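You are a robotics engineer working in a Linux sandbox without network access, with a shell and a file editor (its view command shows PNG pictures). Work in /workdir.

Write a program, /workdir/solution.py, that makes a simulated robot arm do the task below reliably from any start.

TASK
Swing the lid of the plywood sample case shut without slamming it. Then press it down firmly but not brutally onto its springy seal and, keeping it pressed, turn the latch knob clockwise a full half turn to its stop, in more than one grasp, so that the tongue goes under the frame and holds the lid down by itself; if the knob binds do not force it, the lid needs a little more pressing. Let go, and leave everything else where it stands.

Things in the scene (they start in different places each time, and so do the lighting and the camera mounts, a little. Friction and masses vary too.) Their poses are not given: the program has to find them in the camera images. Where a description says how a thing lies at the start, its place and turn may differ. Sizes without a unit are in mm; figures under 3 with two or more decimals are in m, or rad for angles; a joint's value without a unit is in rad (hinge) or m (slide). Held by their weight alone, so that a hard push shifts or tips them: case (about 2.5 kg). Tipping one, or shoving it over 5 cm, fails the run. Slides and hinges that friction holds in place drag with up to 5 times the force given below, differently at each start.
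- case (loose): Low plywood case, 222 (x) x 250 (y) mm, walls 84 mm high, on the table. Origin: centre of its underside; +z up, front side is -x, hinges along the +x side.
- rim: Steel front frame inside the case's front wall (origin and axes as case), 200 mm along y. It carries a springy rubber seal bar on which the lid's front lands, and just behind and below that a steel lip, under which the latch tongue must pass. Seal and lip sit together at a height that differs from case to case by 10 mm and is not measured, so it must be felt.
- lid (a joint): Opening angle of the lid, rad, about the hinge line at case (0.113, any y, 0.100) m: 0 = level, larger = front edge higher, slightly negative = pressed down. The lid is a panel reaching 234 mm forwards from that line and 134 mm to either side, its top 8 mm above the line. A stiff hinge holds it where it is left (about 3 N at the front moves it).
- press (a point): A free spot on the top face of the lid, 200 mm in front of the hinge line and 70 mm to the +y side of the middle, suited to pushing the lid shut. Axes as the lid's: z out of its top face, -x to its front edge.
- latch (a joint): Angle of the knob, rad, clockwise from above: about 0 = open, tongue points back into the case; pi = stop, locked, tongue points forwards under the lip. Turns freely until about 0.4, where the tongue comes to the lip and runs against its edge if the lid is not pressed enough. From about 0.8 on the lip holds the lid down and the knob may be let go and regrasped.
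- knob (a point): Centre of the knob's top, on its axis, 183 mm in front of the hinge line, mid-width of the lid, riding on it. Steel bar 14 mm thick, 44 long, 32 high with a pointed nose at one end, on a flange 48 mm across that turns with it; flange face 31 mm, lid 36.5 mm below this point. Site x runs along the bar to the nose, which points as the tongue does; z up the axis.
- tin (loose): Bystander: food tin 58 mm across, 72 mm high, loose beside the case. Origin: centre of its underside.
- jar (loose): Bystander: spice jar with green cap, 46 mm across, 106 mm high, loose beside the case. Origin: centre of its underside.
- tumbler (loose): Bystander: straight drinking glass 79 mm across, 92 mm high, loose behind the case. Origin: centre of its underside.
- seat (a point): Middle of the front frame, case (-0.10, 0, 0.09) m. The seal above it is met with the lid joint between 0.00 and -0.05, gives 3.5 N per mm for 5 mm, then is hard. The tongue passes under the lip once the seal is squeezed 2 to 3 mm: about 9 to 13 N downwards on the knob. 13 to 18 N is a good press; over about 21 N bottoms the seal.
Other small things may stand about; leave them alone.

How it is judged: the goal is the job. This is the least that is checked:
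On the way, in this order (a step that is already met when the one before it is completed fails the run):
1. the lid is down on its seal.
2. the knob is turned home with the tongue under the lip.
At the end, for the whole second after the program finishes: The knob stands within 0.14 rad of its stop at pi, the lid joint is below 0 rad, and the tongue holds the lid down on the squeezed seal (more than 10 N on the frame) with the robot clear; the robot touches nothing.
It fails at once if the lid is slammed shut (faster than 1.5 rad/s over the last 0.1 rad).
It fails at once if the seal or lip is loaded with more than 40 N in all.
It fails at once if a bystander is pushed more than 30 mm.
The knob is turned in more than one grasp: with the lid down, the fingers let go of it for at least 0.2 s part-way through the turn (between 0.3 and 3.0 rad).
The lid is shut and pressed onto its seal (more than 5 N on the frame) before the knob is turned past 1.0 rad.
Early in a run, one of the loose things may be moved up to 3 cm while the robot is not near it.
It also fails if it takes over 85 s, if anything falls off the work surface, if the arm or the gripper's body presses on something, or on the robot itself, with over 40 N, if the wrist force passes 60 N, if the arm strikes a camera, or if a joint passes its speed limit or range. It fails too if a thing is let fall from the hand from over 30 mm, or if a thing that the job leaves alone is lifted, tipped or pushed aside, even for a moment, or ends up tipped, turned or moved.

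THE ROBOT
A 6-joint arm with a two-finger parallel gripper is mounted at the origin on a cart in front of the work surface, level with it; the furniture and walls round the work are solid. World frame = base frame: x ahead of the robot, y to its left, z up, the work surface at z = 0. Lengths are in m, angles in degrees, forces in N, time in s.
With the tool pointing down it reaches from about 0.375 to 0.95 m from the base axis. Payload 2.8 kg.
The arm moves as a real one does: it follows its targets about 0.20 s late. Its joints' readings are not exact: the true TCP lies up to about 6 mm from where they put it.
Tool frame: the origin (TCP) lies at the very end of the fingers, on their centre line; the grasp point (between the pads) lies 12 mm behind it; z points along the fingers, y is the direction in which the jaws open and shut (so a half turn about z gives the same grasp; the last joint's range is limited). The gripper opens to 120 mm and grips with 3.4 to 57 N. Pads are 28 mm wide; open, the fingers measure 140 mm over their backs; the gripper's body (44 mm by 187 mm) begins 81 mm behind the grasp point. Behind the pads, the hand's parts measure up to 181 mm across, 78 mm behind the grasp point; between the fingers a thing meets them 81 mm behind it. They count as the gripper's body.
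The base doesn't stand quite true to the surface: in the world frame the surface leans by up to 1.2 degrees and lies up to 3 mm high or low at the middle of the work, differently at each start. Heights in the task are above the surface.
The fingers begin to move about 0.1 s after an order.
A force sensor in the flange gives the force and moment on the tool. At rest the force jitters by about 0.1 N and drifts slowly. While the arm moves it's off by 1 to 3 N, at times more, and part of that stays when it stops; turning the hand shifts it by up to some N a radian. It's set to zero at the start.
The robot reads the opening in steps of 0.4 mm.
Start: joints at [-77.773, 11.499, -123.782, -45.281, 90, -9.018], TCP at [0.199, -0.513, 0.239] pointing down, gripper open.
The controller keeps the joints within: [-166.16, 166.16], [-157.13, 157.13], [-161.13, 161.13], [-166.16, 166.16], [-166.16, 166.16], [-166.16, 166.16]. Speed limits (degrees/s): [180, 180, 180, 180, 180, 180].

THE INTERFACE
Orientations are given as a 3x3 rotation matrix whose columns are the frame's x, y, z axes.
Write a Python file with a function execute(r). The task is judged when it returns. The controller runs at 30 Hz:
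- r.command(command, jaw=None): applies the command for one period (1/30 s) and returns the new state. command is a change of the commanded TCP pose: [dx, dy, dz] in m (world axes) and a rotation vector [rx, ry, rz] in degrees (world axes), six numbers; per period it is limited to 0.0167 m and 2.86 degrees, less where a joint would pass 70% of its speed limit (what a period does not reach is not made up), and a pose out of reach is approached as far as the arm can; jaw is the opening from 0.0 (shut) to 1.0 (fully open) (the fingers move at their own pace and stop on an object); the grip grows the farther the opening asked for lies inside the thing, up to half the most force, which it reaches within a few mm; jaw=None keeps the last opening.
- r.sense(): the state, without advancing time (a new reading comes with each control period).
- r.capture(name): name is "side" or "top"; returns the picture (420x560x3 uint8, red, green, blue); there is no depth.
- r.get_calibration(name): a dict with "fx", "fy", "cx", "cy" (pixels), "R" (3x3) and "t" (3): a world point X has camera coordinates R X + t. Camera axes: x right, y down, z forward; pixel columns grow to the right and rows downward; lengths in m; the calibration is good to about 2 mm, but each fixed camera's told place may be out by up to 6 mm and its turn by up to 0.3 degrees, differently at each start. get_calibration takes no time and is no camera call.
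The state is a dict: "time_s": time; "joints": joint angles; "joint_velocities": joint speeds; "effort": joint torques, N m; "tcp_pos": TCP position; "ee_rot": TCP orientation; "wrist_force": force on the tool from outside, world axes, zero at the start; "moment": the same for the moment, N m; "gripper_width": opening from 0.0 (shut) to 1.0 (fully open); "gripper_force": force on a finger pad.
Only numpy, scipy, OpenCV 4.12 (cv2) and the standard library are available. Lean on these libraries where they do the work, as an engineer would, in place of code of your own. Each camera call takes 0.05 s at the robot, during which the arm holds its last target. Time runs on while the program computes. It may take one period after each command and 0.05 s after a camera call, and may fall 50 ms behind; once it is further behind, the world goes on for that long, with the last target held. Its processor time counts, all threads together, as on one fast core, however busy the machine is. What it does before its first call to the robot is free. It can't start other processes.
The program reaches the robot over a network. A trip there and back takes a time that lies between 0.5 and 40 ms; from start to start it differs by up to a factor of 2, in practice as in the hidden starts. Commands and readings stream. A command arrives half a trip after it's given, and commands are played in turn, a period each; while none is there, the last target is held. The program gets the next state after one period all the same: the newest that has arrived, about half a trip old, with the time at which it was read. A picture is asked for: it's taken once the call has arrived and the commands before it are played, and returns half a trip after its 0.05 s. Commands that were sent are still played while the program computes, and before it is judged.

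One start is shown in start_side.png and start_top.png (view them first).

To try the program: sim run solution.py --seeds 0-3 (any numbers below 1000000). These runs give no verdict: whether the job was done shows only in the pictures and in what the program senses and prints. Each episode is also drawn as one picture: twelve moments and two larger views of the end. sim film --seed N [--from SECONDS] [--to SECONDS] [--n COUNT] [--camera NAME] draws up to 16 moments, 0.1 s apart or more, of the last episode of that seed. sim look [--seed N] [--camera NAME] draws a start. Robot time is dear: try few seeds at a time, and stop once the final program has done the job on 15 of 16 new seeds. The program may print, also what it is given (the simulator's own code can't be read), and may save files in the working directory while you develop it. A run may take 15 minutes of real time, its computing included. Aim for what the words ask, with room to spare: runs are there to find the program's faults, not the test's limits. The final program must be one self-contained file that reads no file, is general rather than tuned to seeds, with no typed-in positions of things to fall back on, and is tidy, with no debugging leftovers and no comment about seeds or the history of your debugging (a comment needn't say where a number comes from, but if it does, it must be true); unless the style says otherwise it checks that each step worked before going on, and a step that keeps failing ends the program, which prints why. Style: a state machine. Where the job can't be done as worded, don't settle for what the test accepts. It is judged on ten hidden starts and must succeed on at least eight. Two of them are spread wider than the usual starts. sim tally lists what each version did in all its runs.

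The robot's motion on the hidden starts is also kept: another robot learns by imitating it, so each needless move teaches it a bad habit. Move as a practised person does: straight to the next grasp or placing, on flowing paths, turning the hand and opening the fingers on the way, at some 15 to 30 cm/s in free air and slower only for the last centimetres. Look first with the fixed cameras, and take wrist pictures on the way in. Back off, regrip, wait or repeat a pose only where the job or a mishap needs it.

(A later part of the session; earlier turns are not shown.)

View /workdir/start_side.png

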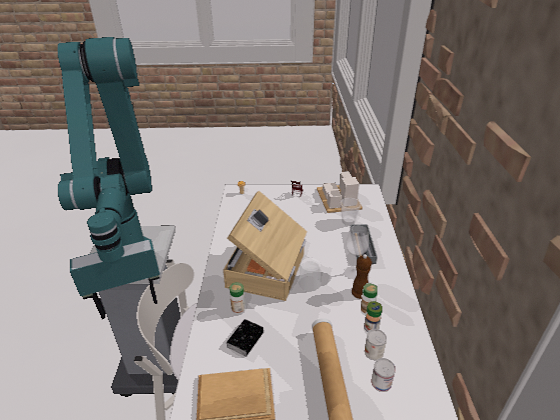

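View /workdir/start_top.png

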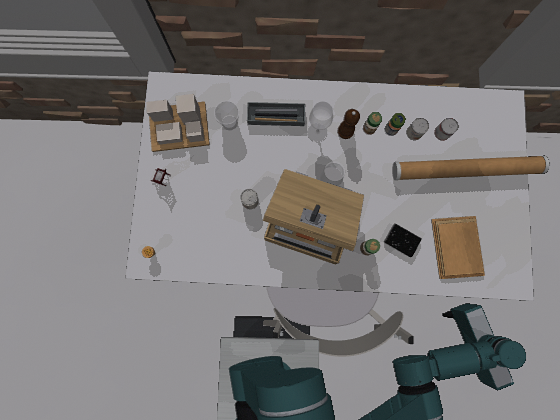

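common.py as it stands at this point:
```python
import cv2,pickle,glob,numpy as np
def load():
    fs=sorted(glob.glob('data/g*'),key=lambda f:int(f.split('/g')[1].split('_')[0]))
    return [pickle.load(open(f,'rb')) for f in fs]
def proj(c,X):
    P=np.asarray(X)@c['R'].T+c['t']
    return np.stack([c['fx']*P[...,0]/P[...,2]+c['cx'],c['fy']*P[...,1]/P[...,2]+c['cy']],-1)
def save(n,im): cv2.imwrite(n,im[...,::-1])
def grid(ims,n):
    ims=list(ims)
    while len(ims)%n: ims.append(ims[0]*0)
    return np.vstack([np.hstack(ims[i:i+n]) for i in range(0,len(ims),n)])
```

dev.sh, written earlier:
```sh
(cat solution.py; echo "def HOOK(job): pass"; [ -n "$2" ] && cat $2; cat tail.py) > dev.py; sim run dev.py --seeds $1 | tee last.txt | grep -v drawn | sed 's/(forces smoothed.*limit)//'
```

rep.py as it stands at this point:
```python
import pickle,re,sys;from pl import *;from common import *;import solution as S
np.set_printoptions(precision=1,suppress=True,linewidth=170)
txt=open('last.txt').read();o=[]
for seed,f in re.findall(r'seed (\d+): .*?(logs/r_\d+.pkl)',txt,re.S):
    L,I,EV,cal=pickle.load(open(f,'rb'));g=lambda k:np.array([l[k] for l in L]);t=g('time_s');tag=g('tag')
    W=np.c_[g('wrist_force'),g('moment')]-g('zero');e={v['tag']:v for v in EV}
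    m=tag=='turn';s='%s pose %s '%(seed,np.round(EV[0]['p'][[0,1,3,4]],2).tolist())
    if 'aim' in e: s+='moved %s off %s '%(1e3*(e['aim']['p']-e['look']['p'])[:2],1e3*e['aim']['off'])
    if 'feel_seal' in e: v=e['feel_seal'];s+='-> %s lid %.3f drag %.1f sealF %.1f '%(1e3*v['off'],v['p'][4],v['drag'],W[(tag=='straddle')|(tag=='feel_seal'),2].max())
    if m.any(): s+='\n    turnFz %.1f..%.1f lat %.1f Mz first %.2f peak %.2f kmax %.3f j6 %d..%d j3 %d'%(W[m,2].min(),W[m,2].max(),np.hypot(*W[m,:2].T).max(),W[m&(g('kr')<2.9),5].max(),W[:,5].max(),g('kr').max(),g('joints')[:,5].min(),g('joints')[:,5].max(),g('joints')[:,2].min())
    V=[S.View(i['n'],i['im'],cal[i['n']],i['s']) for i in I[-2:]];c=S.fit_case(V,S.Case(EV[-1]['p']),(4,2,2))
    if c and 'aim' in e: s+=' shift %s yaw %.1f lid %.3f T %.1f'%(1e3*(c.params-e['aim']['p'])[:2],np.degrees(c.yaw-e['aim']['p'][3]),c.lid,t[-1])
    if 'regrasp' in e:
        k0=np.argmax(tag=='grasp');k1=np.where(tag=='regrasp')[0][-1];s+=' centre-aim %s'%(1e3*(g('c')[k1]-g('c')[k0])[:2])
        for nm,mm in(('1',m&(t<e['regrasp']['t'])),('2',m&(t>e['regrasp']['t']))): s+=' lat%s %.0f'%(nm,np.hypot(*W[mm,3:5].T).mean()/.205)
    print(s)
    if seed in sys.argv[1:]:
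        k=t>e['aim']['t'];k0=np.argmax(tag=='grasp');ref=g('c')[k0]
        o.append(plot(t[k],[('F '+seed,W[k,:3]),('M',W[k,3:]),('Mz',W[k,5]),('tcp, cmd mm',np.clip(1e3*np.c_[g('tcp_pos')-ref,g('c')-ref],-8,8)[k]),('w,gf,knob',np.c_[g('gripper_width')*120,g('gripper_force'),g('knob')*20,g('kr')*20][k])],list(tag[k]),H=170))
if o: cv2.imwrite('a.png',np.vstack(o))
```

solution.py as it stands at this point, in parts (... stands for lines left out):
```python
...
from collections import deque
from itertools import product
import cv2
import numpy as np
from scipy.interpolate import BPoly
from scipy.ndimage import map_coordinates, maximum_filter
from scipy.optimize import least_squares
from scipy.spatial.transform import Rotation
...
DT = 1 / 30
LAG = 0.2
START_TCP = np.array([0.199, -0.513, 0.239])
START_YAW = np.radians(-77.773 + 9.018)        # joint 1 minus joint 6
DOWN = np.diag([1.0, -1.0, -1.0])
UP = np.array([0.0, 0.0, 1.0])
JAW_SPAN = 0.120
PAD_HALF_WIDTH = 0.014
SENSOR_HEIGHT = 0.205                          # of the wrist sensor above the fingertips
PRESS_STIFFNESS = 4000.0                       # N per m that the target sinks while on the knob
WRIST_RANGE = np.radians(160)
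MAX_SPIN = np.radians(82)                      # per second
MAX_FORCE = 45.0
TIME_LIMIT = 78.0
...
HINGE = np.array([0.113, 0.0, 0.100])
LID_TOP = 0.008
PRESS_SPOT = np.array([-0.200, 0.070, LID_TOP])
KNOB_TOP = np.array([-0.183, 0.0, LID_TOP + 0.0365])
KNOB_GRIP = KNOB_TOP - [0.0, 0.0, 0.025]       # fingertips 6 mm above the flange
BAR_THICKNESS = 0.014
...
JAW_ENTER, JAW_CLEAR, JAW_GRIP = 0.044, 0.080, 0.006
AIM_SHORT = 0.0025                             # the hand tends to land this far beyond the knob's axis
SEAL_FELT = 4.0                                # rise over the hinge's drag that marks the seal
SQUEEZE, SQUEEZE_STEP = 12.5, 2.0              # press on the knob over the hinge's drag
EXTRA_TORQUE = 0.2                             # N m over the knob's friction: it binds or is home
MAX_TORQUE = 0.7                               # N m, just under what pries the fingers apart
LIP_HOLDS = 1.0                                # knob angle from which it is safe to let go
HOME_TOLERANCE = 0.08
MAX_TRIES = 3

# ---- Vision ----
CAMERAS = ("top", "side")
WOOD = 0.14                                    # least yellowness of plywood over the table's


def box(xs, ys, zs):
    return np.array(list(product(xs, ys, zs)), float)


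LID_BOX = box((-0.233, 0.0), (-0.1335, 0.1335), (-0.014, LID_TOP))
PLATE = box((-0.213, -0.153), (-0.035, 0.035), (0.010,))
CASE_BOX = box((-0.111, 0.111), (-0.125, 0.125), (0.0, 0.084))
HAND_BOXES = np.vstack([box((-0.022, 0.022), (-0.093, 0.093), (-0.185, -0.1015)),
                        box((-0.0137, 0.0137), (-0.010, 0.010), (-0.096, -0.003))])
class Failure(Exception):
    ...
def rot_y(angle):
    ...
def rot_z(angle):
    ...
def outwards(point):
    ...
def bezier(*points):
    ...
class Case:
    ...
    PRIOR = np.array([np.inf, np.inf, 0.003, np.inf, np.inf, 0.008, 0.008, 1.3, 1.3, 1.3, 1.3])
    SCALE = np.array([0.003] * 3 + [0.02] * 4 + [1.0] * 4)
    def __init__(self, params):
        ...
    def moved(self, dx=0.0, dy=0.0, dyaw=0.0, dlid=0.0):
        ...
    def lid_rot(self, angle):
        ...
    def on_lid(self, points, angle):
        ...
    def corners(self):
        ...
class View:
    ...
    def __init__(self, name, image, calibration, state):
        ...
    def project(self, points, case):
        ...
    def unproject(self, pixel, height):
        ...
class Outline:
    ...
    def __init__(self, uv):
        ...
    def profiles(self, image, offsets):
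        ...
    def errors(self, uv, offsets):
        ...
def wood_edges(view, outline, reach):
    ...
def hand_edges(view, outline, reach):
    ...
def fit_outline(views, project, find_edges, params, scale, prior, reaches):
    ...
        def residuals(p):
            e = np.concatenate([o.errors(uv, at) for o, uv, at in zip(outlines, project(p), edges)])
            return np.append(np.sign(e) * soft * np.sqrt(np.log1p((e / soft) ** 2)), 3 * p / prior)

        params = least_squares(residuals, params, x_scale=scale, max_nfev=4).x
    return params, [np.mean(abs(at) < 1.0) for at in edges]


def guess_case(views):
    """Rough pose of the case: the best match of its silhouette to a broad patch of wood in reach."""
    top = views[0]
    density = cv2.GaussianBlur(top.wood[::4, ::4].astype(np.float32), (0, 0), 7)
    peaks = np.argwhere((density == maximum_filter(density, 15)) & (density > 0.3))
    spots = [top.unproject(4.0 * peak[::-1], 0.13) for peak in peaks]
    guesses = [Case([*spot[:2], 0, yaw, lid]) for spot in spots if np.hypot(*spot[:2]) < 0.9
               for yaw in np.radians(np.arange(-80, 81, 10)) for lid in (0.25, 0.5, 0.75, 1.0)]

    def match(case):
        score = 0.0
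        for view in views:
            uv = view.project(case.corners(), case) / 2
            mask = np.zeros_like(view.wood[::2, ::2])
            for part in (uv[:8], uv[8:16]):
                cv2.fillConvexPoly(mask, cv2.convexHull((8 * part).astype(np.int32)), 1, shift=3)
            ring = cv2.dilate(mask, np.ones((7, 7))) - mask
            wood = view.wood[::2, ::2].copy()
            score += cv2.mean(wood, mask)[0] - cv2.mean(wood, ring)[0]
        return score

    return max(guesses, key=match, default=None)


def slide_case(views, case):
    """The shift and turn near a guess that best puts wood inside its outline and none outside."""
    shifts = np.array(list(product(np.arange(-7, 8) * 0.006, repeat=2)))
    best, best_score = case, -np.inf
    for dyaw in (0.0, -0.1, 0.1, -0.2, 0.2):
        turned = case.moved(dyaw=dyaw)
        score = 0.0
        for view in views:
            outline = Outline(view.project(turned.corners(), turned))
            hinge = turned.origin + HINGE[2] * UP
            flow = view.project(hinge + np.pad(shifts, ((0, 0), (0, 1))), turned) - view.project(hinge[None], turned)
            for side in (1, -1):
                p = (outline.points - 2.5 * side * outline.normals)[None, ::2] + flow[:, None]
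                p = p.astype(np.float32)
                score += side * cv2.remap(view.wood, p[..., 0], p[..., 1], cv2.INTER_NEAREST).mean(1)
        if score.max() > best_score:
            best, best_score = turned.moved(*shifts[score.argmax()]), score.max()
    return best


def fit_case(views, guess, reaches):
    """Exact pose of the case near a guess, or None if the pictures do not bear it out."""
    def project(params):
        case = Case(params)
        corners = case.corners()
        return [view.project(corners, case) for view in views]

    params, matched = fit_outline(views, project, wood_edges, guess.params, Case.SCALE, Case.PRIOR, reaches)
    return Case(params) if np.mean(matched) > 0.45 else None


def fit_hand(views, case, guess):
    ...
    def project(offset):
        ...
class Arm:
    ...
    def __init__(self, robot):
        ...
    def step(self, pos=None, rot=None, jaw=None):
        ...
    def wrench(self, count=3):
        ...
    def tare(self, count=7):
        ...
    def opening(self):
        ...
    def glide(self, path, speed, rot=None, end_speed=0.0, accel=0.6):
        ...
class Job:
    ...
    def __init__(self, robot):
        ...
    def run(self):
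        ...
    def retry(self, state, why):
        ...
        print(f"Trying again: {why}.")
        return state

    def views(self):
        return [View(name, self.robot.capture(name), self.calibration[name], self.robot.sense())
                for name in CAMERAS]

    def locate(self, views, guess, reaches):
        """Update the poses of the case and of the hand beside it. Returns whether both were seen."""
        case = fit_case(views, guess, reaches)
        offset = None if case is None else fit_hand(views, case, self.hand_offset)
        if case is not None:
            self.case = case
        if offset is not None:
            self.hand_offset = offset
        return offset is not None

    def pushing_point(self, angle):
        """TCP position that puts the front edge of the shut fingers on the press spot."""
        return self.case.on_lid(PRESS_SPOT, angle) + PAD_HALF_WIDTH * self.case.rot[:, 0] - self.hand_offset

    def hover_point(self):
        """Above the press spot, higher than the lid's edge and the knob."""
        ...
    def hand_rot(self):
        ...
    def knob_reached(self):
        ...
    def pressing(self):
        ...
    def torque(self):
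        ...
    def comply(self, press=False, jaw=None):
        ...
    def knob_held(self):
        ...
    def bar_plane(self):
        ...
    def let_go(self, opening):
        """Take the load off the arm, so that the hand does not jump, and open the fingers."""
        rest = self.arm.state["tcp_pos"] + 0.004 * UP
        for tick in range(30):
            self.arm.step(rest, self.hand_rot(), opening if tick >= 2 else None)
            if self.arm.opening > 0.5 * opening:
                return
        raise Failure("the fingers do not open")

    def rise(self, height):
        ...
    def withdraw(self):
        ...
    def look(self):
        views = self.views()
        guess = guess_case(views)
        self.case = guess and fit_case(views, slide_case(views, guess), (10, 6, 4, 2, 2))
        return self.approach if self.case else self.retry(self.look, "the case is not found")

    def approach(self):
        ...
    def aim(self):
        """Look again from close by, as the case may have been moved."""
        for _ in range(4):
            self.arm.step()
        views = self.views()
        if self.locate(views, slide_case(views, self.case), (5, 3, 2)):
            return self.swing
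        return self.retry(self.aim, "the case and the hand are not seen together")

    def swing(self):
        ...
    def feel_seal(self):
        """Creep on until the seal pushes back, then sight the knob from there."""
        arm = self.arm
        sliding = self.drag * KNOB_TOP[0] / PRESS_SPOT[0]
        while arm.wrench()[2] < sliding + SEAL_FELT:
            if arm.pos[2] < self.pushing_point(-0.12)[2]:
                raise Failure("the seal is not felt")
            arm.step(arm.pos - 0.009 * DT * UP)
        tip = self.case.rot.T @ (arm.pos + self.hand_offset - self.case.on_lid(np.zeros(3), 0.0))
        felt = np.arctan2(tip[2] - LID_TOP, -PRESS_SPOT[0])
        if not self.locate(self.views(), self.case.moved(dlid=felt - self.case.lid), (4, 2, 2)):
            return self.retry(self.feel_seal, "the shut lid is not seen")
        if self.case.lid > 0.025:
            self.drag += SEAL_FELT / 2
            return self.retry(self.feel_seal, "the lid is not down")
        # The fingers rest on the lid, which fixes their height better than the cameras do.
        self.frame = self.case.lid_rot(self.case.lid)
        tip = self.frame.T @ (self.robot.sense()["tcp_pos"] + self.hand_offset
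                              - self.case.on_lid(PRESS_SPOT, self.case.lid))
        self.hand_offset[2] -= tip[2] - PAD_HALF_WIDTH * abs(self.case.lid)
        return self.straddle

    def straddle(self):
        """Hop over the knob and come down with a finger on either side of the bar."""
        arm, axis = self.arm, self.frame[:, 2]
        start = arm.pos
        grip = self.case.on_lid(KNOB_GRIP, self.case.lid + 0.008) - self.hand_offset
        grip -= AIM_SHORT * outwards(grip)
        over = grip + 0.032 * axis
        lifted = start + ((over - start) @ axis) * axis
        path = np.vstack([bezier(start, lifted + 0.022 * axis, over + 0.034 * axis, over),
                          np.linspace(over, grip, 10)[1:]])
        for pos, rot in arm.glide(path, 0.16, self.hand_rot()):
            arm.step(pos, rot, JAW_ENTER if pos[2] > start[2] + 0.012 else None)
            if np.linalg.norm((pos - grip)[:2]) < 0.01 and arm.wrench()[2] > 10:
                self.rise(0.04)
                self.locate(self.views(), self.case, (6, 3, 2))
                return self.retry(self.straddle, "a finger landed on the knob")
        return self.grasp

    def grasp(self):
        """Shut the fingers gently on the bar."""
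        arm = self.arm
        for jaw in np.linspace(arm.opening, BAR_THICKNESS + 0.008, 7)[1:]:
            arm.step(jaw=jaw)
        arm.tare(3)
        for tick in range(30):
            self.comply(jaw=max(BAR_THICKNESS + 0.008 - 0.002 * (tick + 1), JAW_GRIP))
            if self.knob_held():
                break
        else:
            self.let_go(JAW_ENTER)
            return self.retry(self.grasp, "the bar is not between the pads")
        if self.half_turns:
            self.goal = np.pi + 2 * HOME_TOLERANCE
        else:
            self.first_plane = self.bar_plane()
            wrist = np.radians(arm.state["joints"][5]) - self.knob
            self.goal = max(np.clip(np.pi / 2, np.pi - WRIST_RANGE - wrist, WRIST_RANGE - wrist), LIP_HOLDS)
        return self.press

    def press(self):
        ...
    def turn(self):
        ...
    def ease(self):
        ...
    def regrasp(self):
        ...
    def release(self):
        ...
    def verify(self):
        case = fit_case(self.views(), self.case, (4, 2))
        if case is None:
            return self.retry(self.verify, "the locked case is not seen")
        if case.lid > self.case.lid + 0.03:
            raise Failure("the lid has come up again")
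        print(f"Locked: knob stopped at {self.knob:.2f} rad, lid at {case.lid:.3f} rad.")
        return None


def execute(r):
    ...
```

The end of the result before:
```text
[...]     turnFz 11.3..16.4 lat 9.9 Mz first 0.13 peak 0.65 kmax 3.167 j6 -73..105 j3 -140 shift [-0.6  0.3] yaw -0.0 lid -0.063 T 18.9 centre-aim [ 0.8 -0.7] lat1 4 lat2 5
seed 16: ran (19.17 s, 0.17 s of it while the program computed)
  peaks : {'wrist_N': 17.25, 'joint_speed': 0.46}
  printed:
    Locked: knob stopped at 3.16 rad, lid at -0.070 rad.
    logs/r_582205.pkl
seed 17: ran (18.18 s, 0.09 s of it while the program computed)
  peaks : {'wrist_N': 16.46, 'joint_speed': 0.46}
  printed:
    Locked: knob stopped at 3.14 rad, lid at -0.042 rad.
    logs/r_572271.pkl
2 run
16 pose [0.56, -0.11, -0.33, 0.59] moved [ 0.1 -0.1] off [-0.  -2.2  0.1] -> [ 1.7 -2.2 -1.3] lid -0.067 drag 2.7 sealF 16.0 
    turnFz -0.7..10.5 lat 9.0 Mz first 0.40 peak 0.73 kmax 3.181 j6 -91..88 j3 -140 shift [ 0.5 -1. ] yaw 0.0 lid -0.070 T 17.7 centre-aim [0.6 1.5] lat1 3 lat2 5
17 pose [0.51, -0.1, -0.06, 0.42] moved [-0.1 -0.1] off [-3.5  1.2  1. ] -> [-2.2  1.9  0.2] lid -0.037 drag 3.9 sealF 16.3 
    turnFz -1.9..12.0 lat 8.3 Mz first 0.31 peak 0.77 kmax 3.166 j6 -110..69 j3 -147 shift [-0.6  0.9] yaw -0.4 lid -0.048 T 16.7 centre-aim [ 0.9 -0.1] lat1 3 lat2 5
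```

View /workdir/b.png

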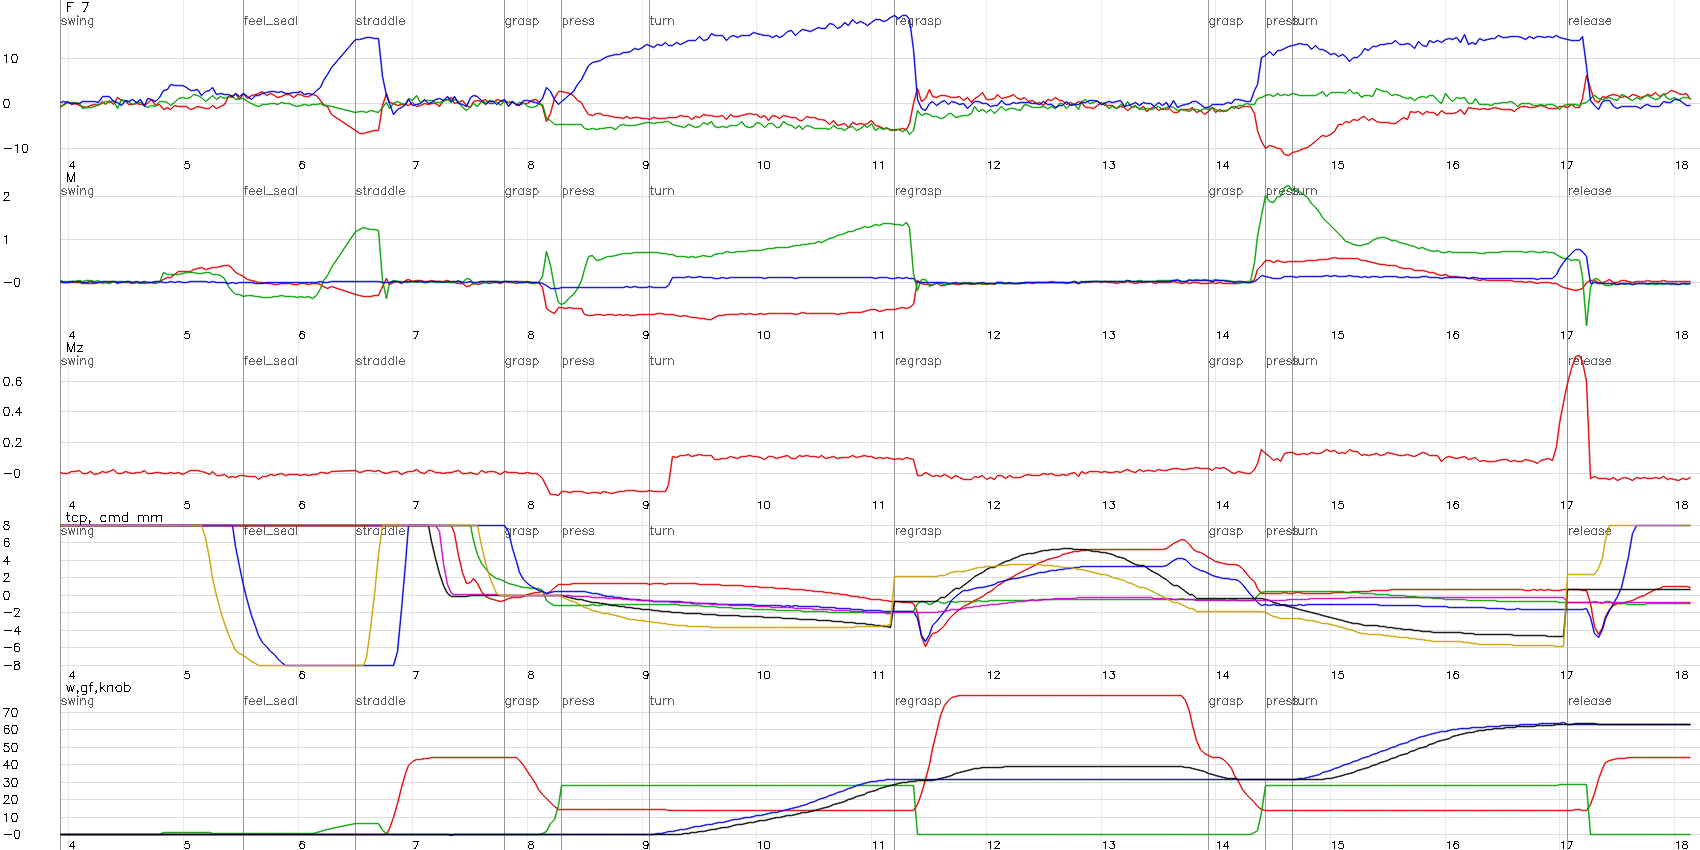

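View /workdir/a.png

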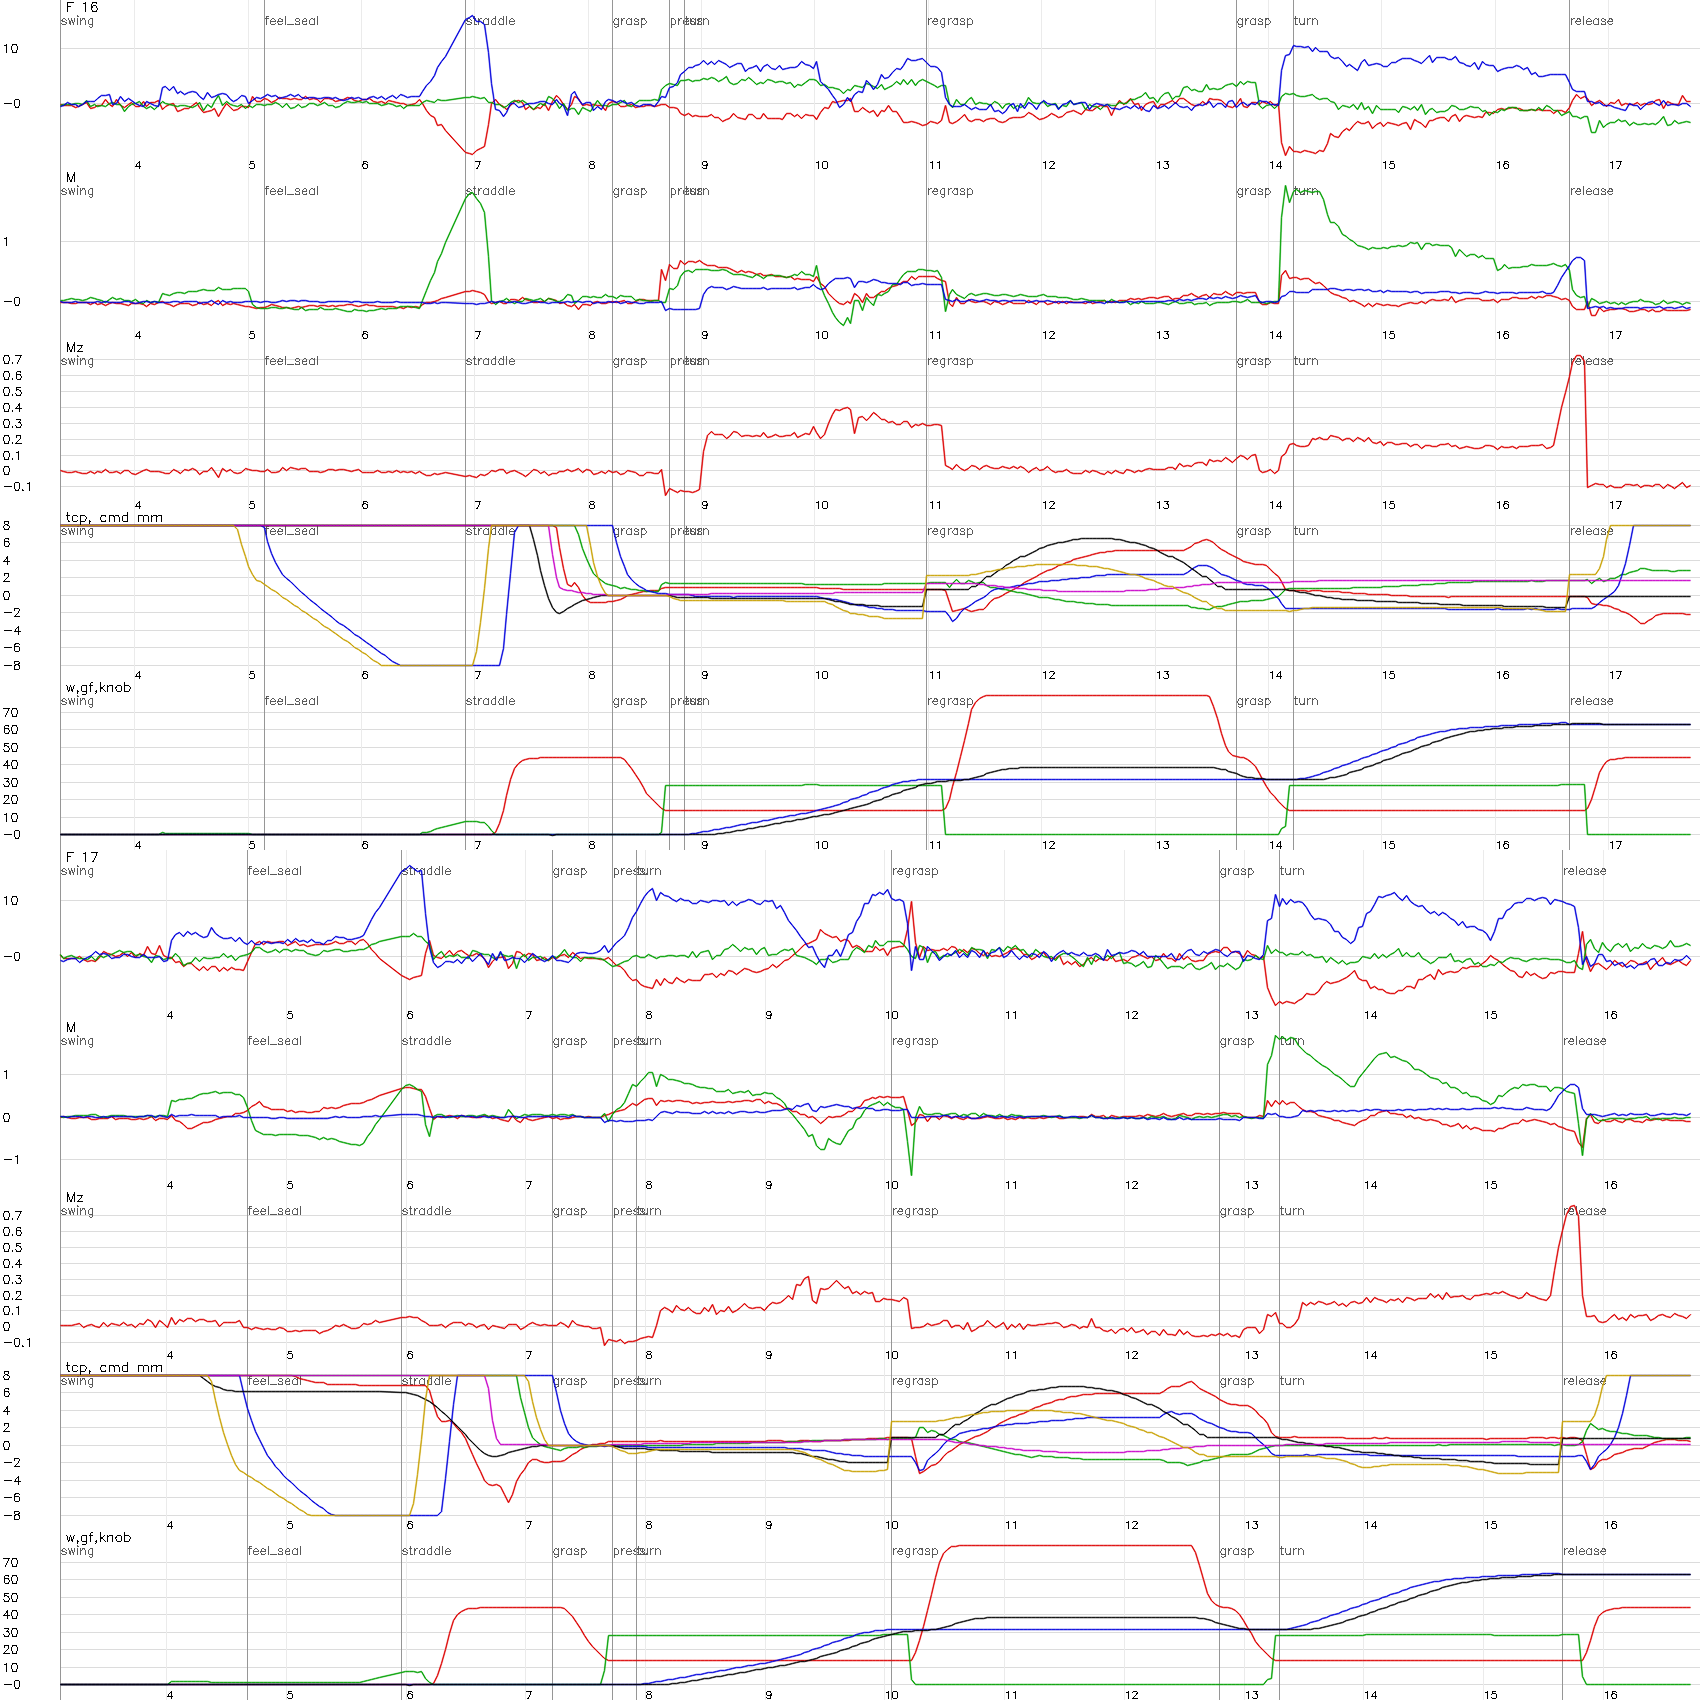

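```bash
cd /workdir; cat > weak.py <<'E'
def HOOK(job):
    global SQUEEZE_STEP
    job.squeeze=-9.0;SQUEEZE_STEP=21.5
E
bash dev.sh 18 weak.py;  python rep.py 18
cat > marg.py <<'E'
from common import *;import solution as S
np.set_printoptions(precision=2,suppress=True,linewidth=170)
M=[];fo=S.fit_outline
def w(*a):
    p,m=fo(*a);M.append(m);return p,m
S.fit_outline=w;rows=[];deg=[]
rng=np.random.default_rng(0)
for f in sorted(glob.glob('logs/r_*')):
    L,I,EV,cal=pickle.load(open(f,'rb'))
    if len(I)!=8: continue
    e={v['tag']:v for v in EV};res=[]
    for gain,haze in((1,0),(.65,0),(1.3,0),(1,.35)):
        M.clear();ok=[];O=[]
        for k,tag in enumerate(('look','aim','feel_seal','verify')):
            V=[S.View(i['n'],np.clip(i['im']*gain*(1-haze)+haze*190,0,255).astype(np.uint8),cal[i['n']],i['s']) for i in I[2*k:2*k+2]]
            g=S.guess_case(V) if k==0 else S.Case(e[tag]['p']).moved(*rng.uniform(-.025,.025,2)*(k==1))
            c=g and S.fit_case(V,S.slide_case(V,g) if k<2 else g,(10,6,4,2,2) if k==0 else (5,3,2));ok.append(c is not None and np.abs(c.params-e[tag]['p'])[:2].max()<.002)
            if k in(1,2) and c: o=S.fit_hand(V,c,np.zeros(3));ok.append(o is not None and np.abs(o-e[tag]['off'])[:2].max()<.002)
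        if gain==1 and haze==0: rows.append(np.ravel(M))
        res.append(''.join('.' if x else 'X' for x in ok))
    print(f,res)
print(np.min(rows,0),np.median(rows,0))
E
python marg.py
```

View /workdir/a.png

```text
seed 18: ran (21.97 s, 0.1 s of it while the program computed)
  peaks : {'wrist_N': 19.9, 'joint_speed': 0.46}
  printed:
    Trying again: the knob binds.
    Locked: knob stopped at 3.18 rad, lid at -0.045 rad.
    logs/r_590287.pkl
1 run
18 pose [0.53, 0.05, -0.14, 0.72] moved [-0.3  0.3] off [-0.2  3.8  4.8] -> [1.9 4.8 4.1] lid -0.034 drag 3.8 sealF 16.0 
    turnFz -5.0..19.0 lat 11.4 Mz first 0.57 peak 0.71 kmax 3.202 j6 -86..93 j3 -145 shift [-1.1  1.4] yaw -0.8 lid -0.045 T 20.5 centre-aim [-1.7 -2.3] lat1 5 lat2 6
logs/r_570556.pkl ['......', '......', '......', '......']
logs/r_572271.pkl ['......', '......', '......', '......']
logs/r_578583.pkl ['......', '......', '......', '......']
logs/r_580278.pkl ['......', '......', '......', '......']
logs/r_581676.pkl ['......', '......', '......', '....X.']
logs/r_581983.pkl ['......', '......', '......', '......']
logs/r_582205.pkl ['......', '......', '......', '......']
logs/r_587577.pkl ['......', '......', '......', '......']
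logs/r_589789.pkl ['......', '......', '......', '......']
logs/r_589892.pkl ['......', '......', '......', '.X..X']
logs/r_590287.pkl ['......', '......', '......', '......']
logs/r_591078.pkl ['......', '......', '......', '......']
logs/r_594719.pkl ['......', '......', '......', '......']
logs/r_597685.pkl ['......', 'X.....', '......', 'XXX.XX']
logs/r_598275.pkl ['......', '......', '......', '......']
logs/r_601869.pkl ['......', '......', '......', '......']
logs/r_604255.pkl ['......', '......', '......', '......']
logs/r_604316.pkl ['......', '......', '......', '......']
logs/r_608726.pkl ['......', '......', '......', '......']
[0.88 0.59 0.52 0.75 0.52 0.62 0.74 0.77 0.49 0.61 0.64 0.78] [0.95 0.8  0.69 0.82 0.63 0.72 0.77 0.81 0.64 0.74 0.7  0.83]
```

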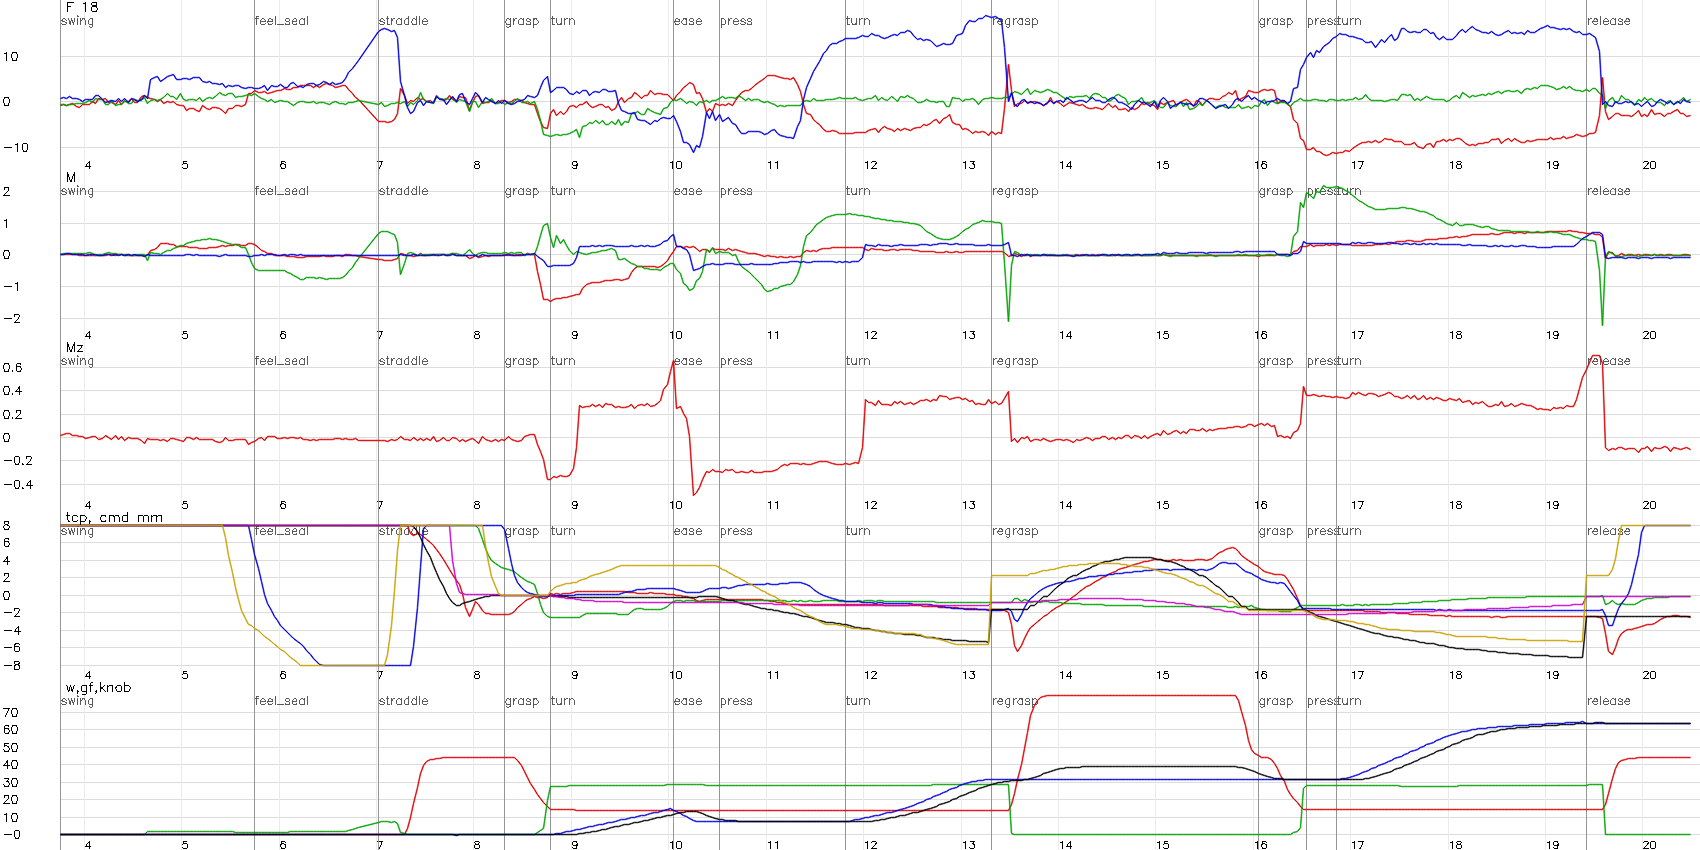

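```bash
cd /workdir; python - <<'E'
s=open('solution.py').read()
def R(a,b):
    global s
    assert s.count(a)==1,a
    s=s.replace(a,b)
R('''"""Take the load off the arm, so that the hand does not jump, and open the fingers."""''','''"""Open the fingers while taking the load off the arm, which would else drop onto the flange."""''')
R("for tick in range(30):\n            self.arm.step(rest, self.hand_rot(), opening if tick >= 2 else None)","for _ in range(30):\n            self.arm.step(rest, self.hand_rot(), opening)")
R('''        if not self.locate(self.views(), self.case.moved(dlid=felt - self.case.lid), (4, 2, 2)):
''','''        if not self.locate(self.views(), self.case.moved(dlid=felt - self.case.lid), (6, 3, 2)):
''')
open('solution.py','w').write(s)
E
cat > syn.py <<'E'
from common import *;import solution as S,sys
np.set_printoptions(precision=3,suppress=True,linewidth=170)
for wood in(.14,.10):
  S.WOOD=wood
  for f in('logs/r_597685.pkl','logs/r_589892.pkl'):
    L,I,EV,cal=pickle.load(open(f,'rb'))
    for gain,haze in((.65,0),(1,.35)):
        V=[S.View(i['n'],np.clip(i['im']*gain*(1-haze)+haze*190,0,255).astype(np.uint8),cal[i['n']],i['s']) for i in I[:2]]
        g=S.guess_case(V);c=g and S.fit_case(V,S.slide_case(V,g),(10,6,4,2,2));print(wood,f,gain,haze,g and g.params[:5],c and (c.params-EV[0]['p'])[:5])
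S.WOOD=.14
rng=np.random.default_rng(1);bad=0;D=load()
def mask(v,c,parts):
    uv=v.project(c.corners(),c);m=np.zeros((420,560),np.uint8)
    for p in parts: cv2.fillConvexPoly(m,cv2.convexHull((uv[p]*8).round().astype(np.int32)),1,shift=3)
    return m
for d in D:
    V=[S.View(n,d[n],d[n+'_cal'],None) for n in S.CAMERAS];c0=S.fit_case(V,S.slide_case(V,S.guess_case(V)),(10,6,4,2,2))
    for k in range(8):
        c=S.Case([rng.uniform(.48,.67),rng.uniform(-.2,.22),0,rng.uniform(-1.1,1.1),rng.uniform(.15,1.15)]);W=[]
        for v,n in zip(V,S.CAMERAS):
            im=d[n].copy();m=mask(v,c0,[slice(0,8),slice(8,16)]);col=np.median(im[m>0],0);tab=np.median(im[200:300,200:400].reshape(-1,3),0)
            im[cv2.dilate(m,np.ones((5,5)))>0]=im[cv2.dilate(m,np.ones((25,25)))-cv2.dilate(m,np.ones((15,15)))>0].mean(0)
            im[mask(v,c,[slice(8,16)])>0]=col*.8
            uv=v.project(S.box((-.1,-.03),(-.1,.1),(.084,))@c.rot.T+c.origin,c);cv2.fillConvexPoly(im,cv2.convexHull(uv.astype(np.int32)),(90,90,95))
            im[mask(v,c,[slice(0,8)])>0]=col;im[mask(v,c,[slice(16,20)])>0]=(110,110,115)
            W.append(S.View(n,im,d[n+'_cal'],None))
        g=S.guess_case(W);r=g and S.fit_case(W,S.slide_case(W,g),(10,6,4,2,2))
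        if r is None or (abs(r.params-c.params)[:5]>[.004,.004,.005,.03,.04]).any(): bad+=1;print('BAD',c.params[:5],g and g.params[:5],r and r.params[:5])
print(bad,'of',8*len(D))
E
python syn.py
```

```text
0.14 logs/r_597685.pkl 0.65 0 [ 0.557 -0.016  0.     0.698  0.25 ] [ 0.003  0.002  0.    -0.003 -0.823]
0.14 logs/r_597685.pkl 1 0.35 [ 0.557 -0.003  0.     0.698  0.5  ] None
0.14 logs/r_589892.pkl 0.65 0 [ 0.55  -0.003  0.    -0.349  0.5  ] [ 0.    -0.     0.    -0.    -0.001]
0.14 logs/r_589892.pkl 1 0.35 [ 0.55  -0.003  0.    -0.349  0.5  ] [-0.    -0.001 -0.    -0.     0.004]
0.1 logs/r_597685.pkl 0.65 0 [ 0.557 -0.016  0.     0.524  0.5  ] [-0.  0.  0.  0. -0.]
0.1 logs/r_597685.pkl 1 0.35 [ 0.557 -0.016  0.     0.698  0.25 ] [ 0.004  0.003  0.    -0.004 -0.828]
0.1 logs/r_589892.pkl 0.65 0 [ 0.55  -0.003  0.    -0.349  0.5  ] [-0.  0. -0. -0. -0.]
0.1 logs/r_589892.pkl 1 0.35 [ 0.55  -0.003  0.    -0.349  0.5  ] [ 0.    -0.001 -0.    -0.001  0.001]
BAD [0.598 0.126 0.    0.249 1.067] [ 0.635  0.136  0.    -0.175  0.5  ] None
BAD [0.508 0.144 0.    0.403 0.937] [0.535 0.161 0.    0.698 0.25 ] [ 0.513  0.138  0.001  0.42  -0.02 ]
BAD [0.554 0.209 0.    0.276 0.844] [0.589 0.231 0.    0.    0.5  ] [0.555 0.209 0.001 0.276 0.499]
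BAD [ 0.486 -0.122  0.     0.384  0.721] [ 0.506 -0.119  0.     0.524  0.25 ] [ 0.49  -0.12  -0.     0.386  0.201]
BAD [0.566 0.202 0.    0.999 0.947] [0.589 0.234 0.    0.175 0.5  ] None
BAD [ 0.638 -0.178  0.     0.721  0.963] [ 0.672 -0.165  0.     0.     0.5  ] None
BAD [0.503 0.206 0.    0.421 0.983] [0.531 0.227 0.    0.873 0.25 ] [ 0.513  0.206  0.     0.418 -0.265]
7 of 128
```

```bash
cd /workdir; python - <<'E'
s=open('solution.py').read()
def R(a,b):
    global s
    assert s.count(a)==1,a
    s=s.replace(a,b)
a=s.index("def guess_case(");b=s.index("def slide_case(")
s=s[:a]+'''def guess_cases(views):
    """For several lid angles, the pose whose silhouette best matches a broad patch of wood in reach."""
    woods = [view.wood[::2, ::2].copy() for view in views]
    density = cv2.GaussianBlur(woods[0][::2, ::2].astype(np.float32), (0, 0), 7)
    peaks = np.argwhere((density == maximum_filter(density, 15)) & (density > 0.3))
    pixels = [4.0 * peak[::-1] for peak in peaks if np.hypot(*views[0].unproject(4.0 * peak[::-1], 0.1)[:2]) < 0.9]

    def placed(pixel, yaw, lid):
        middle = Case([0, 0, 0, yaw, lid]).on_lid(LID_BOX.mean(0), lid)
        return Case([*(views[0].unproject(pixel, middle[2]) - middle)[:2], 0, yaw, lid])

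    def match(case):
        score, corners = 0.0, case.corners()
        for view, wood in zip(views, woods):
            uv = view.project(corners, case) / 2
            mask = np.zeros_like(wood)
            for part in (uv[:8], uv[8:16]):
                cv2.fillConvexPoly(mask, cv2.convexHull((8 * part).astype(np.int32)), 1, shift=3)
            ring = cv2.dilate(mask, np.ones((7, 7))) - mask
            score += cv2.mean(wood, mask)[0] - cv2.mean(wood, ring)[0]
        return score

    yaws = np.radians(np.arange(-80, 81, 10))
    return [max((placed(pixel, yaw, lid) for pixel in pixels for yaw in yaws), key=match)
            for lid in (0.25, 0.45, 0.65, 0.85, 1.05) if pixels]


'''+s[b:]
R('''wood inside its outline and none outside."""''','''wood inside its outline and none outside, and its score."""''')
R('"""The shift and turn near a guess that best puts wood inside its outline and none outside, and its score."""','"""The pose near a guess that best puts wood inside its outline and none outside, and its score."""')
R("    return best\n","    return best, best_score\n")
R('''"""Exact pose of the case near a guess, or None if the pictures do not bear it out."""''','''"""Exact pose of the case near a guess, and the share of its outline that the pictures bear out."""''')
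R("    return Case(params) if np.mean(matched) > 0.45 else None\n",'''    return Case(params), np.mean(matched)


def find_case(views):
    """The case anywhere within reach, or None."""
    guesses = sorted((slide_case(views, guess) for guess in guess_cases(views)), key=lambda g: -g[1])
    best, best_matched = None, 0.55
    for guess, _ in guesses[:3]:
        case, matched = fit_case(views, guess, (10, 6, 4, 2, 2))
        if matched > best_matched:
            best, best_matched = case, matched
        if matched > 0.8:
            break
    return best


def track_case(views, guess):
    """The case close to where it is expected, partly hidden by the arm, or None."""
    case, matched = fit_case(views, guess, (6, 3, 2))
    return case if matched > 0.45 else None
''')
R('''        views = self.views()
        guess = guess_case(views)
        self.case = guess and fit_case(views, slide_case(views, guess), (10, 6, 4, 2, 2))
''','''        self.case = find_case(self.views())
''')
a=s.index("    def locate(");b=s.index("    def pushing_point(")
s=s[:a]+'''    def locate(self, views, guess):
        """Update the poses of the case and of the hand beside it. Returns whether each was seen."""
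        case = track_case(views, guess)
        offset = None if case is None else fit_hand(views, case, self.hand_offset)
        if case is not None:
            self.case = case
        if offset is not None:
            self.hand_offset = offset
        return case is not None, offset is not None

'''+s[b:]
R("if self.locate(views, slide_case(views, self.case), (5, 3, 2)):","if all(self.locate(views, slide_case(views, self.case)[0])):")
R("        if not self.locate(self.views(), self.case.moved(dlid=felt - self.case.lid), (6, 3, 2)):","        lid_seen, _ = self.locate(self.views(), self.case.moved(dlid=felt - self.case.lid))\n        if not lid_seen:")
R("self.locate(self.views(), self.case, (6, 3, 2))","self.locate(self.views(), self.case)")
R("fit_case(self.views(), self.case, (4, 2))","track_case(self.views(), self.case)")
R("WOOD = 0.14","WOOD = 0.12")
open('solution.py','w').write(s)
t=open('syn.py').read()
t=t.replace("for wood in(.14,.10)","for wood in(.12,)").replace("S.WOOD=.14","import time;T=[]")
t=t.replace("g=S.guess_case(V);c=g and S.fit_case(V,S.slide_case(V,g),(10,6,4,2,2))","g=None;c=S.find_case(V)").replace("c0=S.fit_case(V,S.slide_case(V,S.guess_case(V)),(10,6,4,2,2))","t=time.time();c0=S.find_case(V);T.append(time.time()-t)").replace("g=S.guess_case(W);r=g and S.fit_case(W,S.slide_case(W,g),(10,6,4,2,2))","r=S.find_case(W)").replace("range(8)","range(16)").replace("8*len(D))","16*len(D),np.array(T))")
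open('syn.py','w').write(t)
t=open('marg.py').read()
t=t.replace("g=S.guess_case(V) if k==0 else S.Case","g=S.Case").replace("c=g and S.fit_case(V,S.slide_case(V,g) if k<2 else g,(10,6,4,2,2) if k==0 else (5,3,2))","c=S.find_case(V) if k==0 else S.track_case(V,S.slide_case(V,g)[0] if k==1 else g)").replace("np.ravel(M)","np.ravel(M[-5:])")
open('marg.py','w').write(t)
t=open('rep.py').read().replace("S.fit_case(V,S.Case(EV[-1]['p']),(4,2,2))","S.track_case(V,S.Case(EV[-1]['p']))");open('rep.py','w').write(t)
E
python syn.py & python marg.py > m.txt; wait; cat m.txt
```

```text
0.12 logs/r_597685.pkl 0.65 0 None [-0.  0.  0.  0. -0.]
0.12 logs/r_597685.pkl 1 0.35 None [ 0.    -0.    -0.     0.     0.001]
0.12 logs/r_589892.pkl 0.65 0 None [-0.  0. -0. -0. -0.]
0.12 logs/r_589892.pkl 1 0.35 None [ 0.    -0.001 -0.    -0.001  0.002]
BAD [ 0.623 -0.082  0.    -0.033  1.131] None None
BAD [ 0.598 -0.095  0.    -0.222  1.097] None None
BAD [ 0.616  0.034  0.    -0.169  1.067] None None
BAD [ 0.618 -0.145  0.    -0.382  1.095] None None
BAD [ 0.574 -0.113  0.    -0.144  1.021] None [ 0.574 -0.115  0.001 -0.146  1.257]
BAD [ 0.603 -0.045  0.     0.137  1.056] None [ 0.604 -0.046  0.001  0.141  0.885]
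BAD [ 0.562 -0.085  0.    -0.345  1.144] None None
BAD [ 0.632 -0.032  0.    -0.11   1.074] None None
BAD [ 0.526 -0.06   0.     0.175  1.149] None [ 0.526 -0.061  0.001  0.181  0.972]
BAD [ 0.55  -0.145  0.    -0.095  1.137] None None
BAD [ 0.661 -0.113  0.    -0.048  1.071] None None
BAD [0.616 0.006 0.    0.384 1.091] None None
12 of 256 [0.448 0.295 0.433 0.248 0.248 0.416 0.275 0.444 0.557 0.245 0.245 0.247 0.245 0.277 0.478 0.246]
logs/r_570556.pkl ['......', '......', '......', '......']
logs/r_572271.pkl ['......', '......', '......', '......']
logs/r_578583.pkl ['......', '......', '......', '......']
logs/r_580278.pkl ['......', '......', '......', '......']
logs/r_581676.pkl ['......', '......', '......', '....X.']
logs/r_581983.pkl ['......', '......', '......', '......']
logs/r_582205.pkl ['......', '......', '......', '......']
logs/r_587577.pkl ['......', '......', '......', '......']
logs/r_589789.pkl ['......', '......', '......', '......']
logs/r_589892.pkl ['......', '......', '......', '..X...']
logs/r_590287.pkl ['......', '......', '......', '......']
logs/r_591078.pkl ['......', '......', '......', '......']
logs/r_594719.pkl ['......', '......', '......', '......']
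logs/r_597685.pkl ['......', '......', '......', '......']
logs/r_598275.pkl ['......', '......', '......', '......']
logs/r_601869.pkl ['......', '......', '......', '......']
logs/r_604255.pkl ['......', '......', '......', '......']
logs/r_604316.pkl ['......', '......', '......', '......']
logs/r_608726.pkl ['......', '......', '......', '......']
[0.51 0.76 0.52 0.62 0.74 0.77 0.49 0.61 0.64 0.78] [0.69 0.83 0.63 0.72 0.77 0.81 0.64 0.74 0.71 0.84]
```

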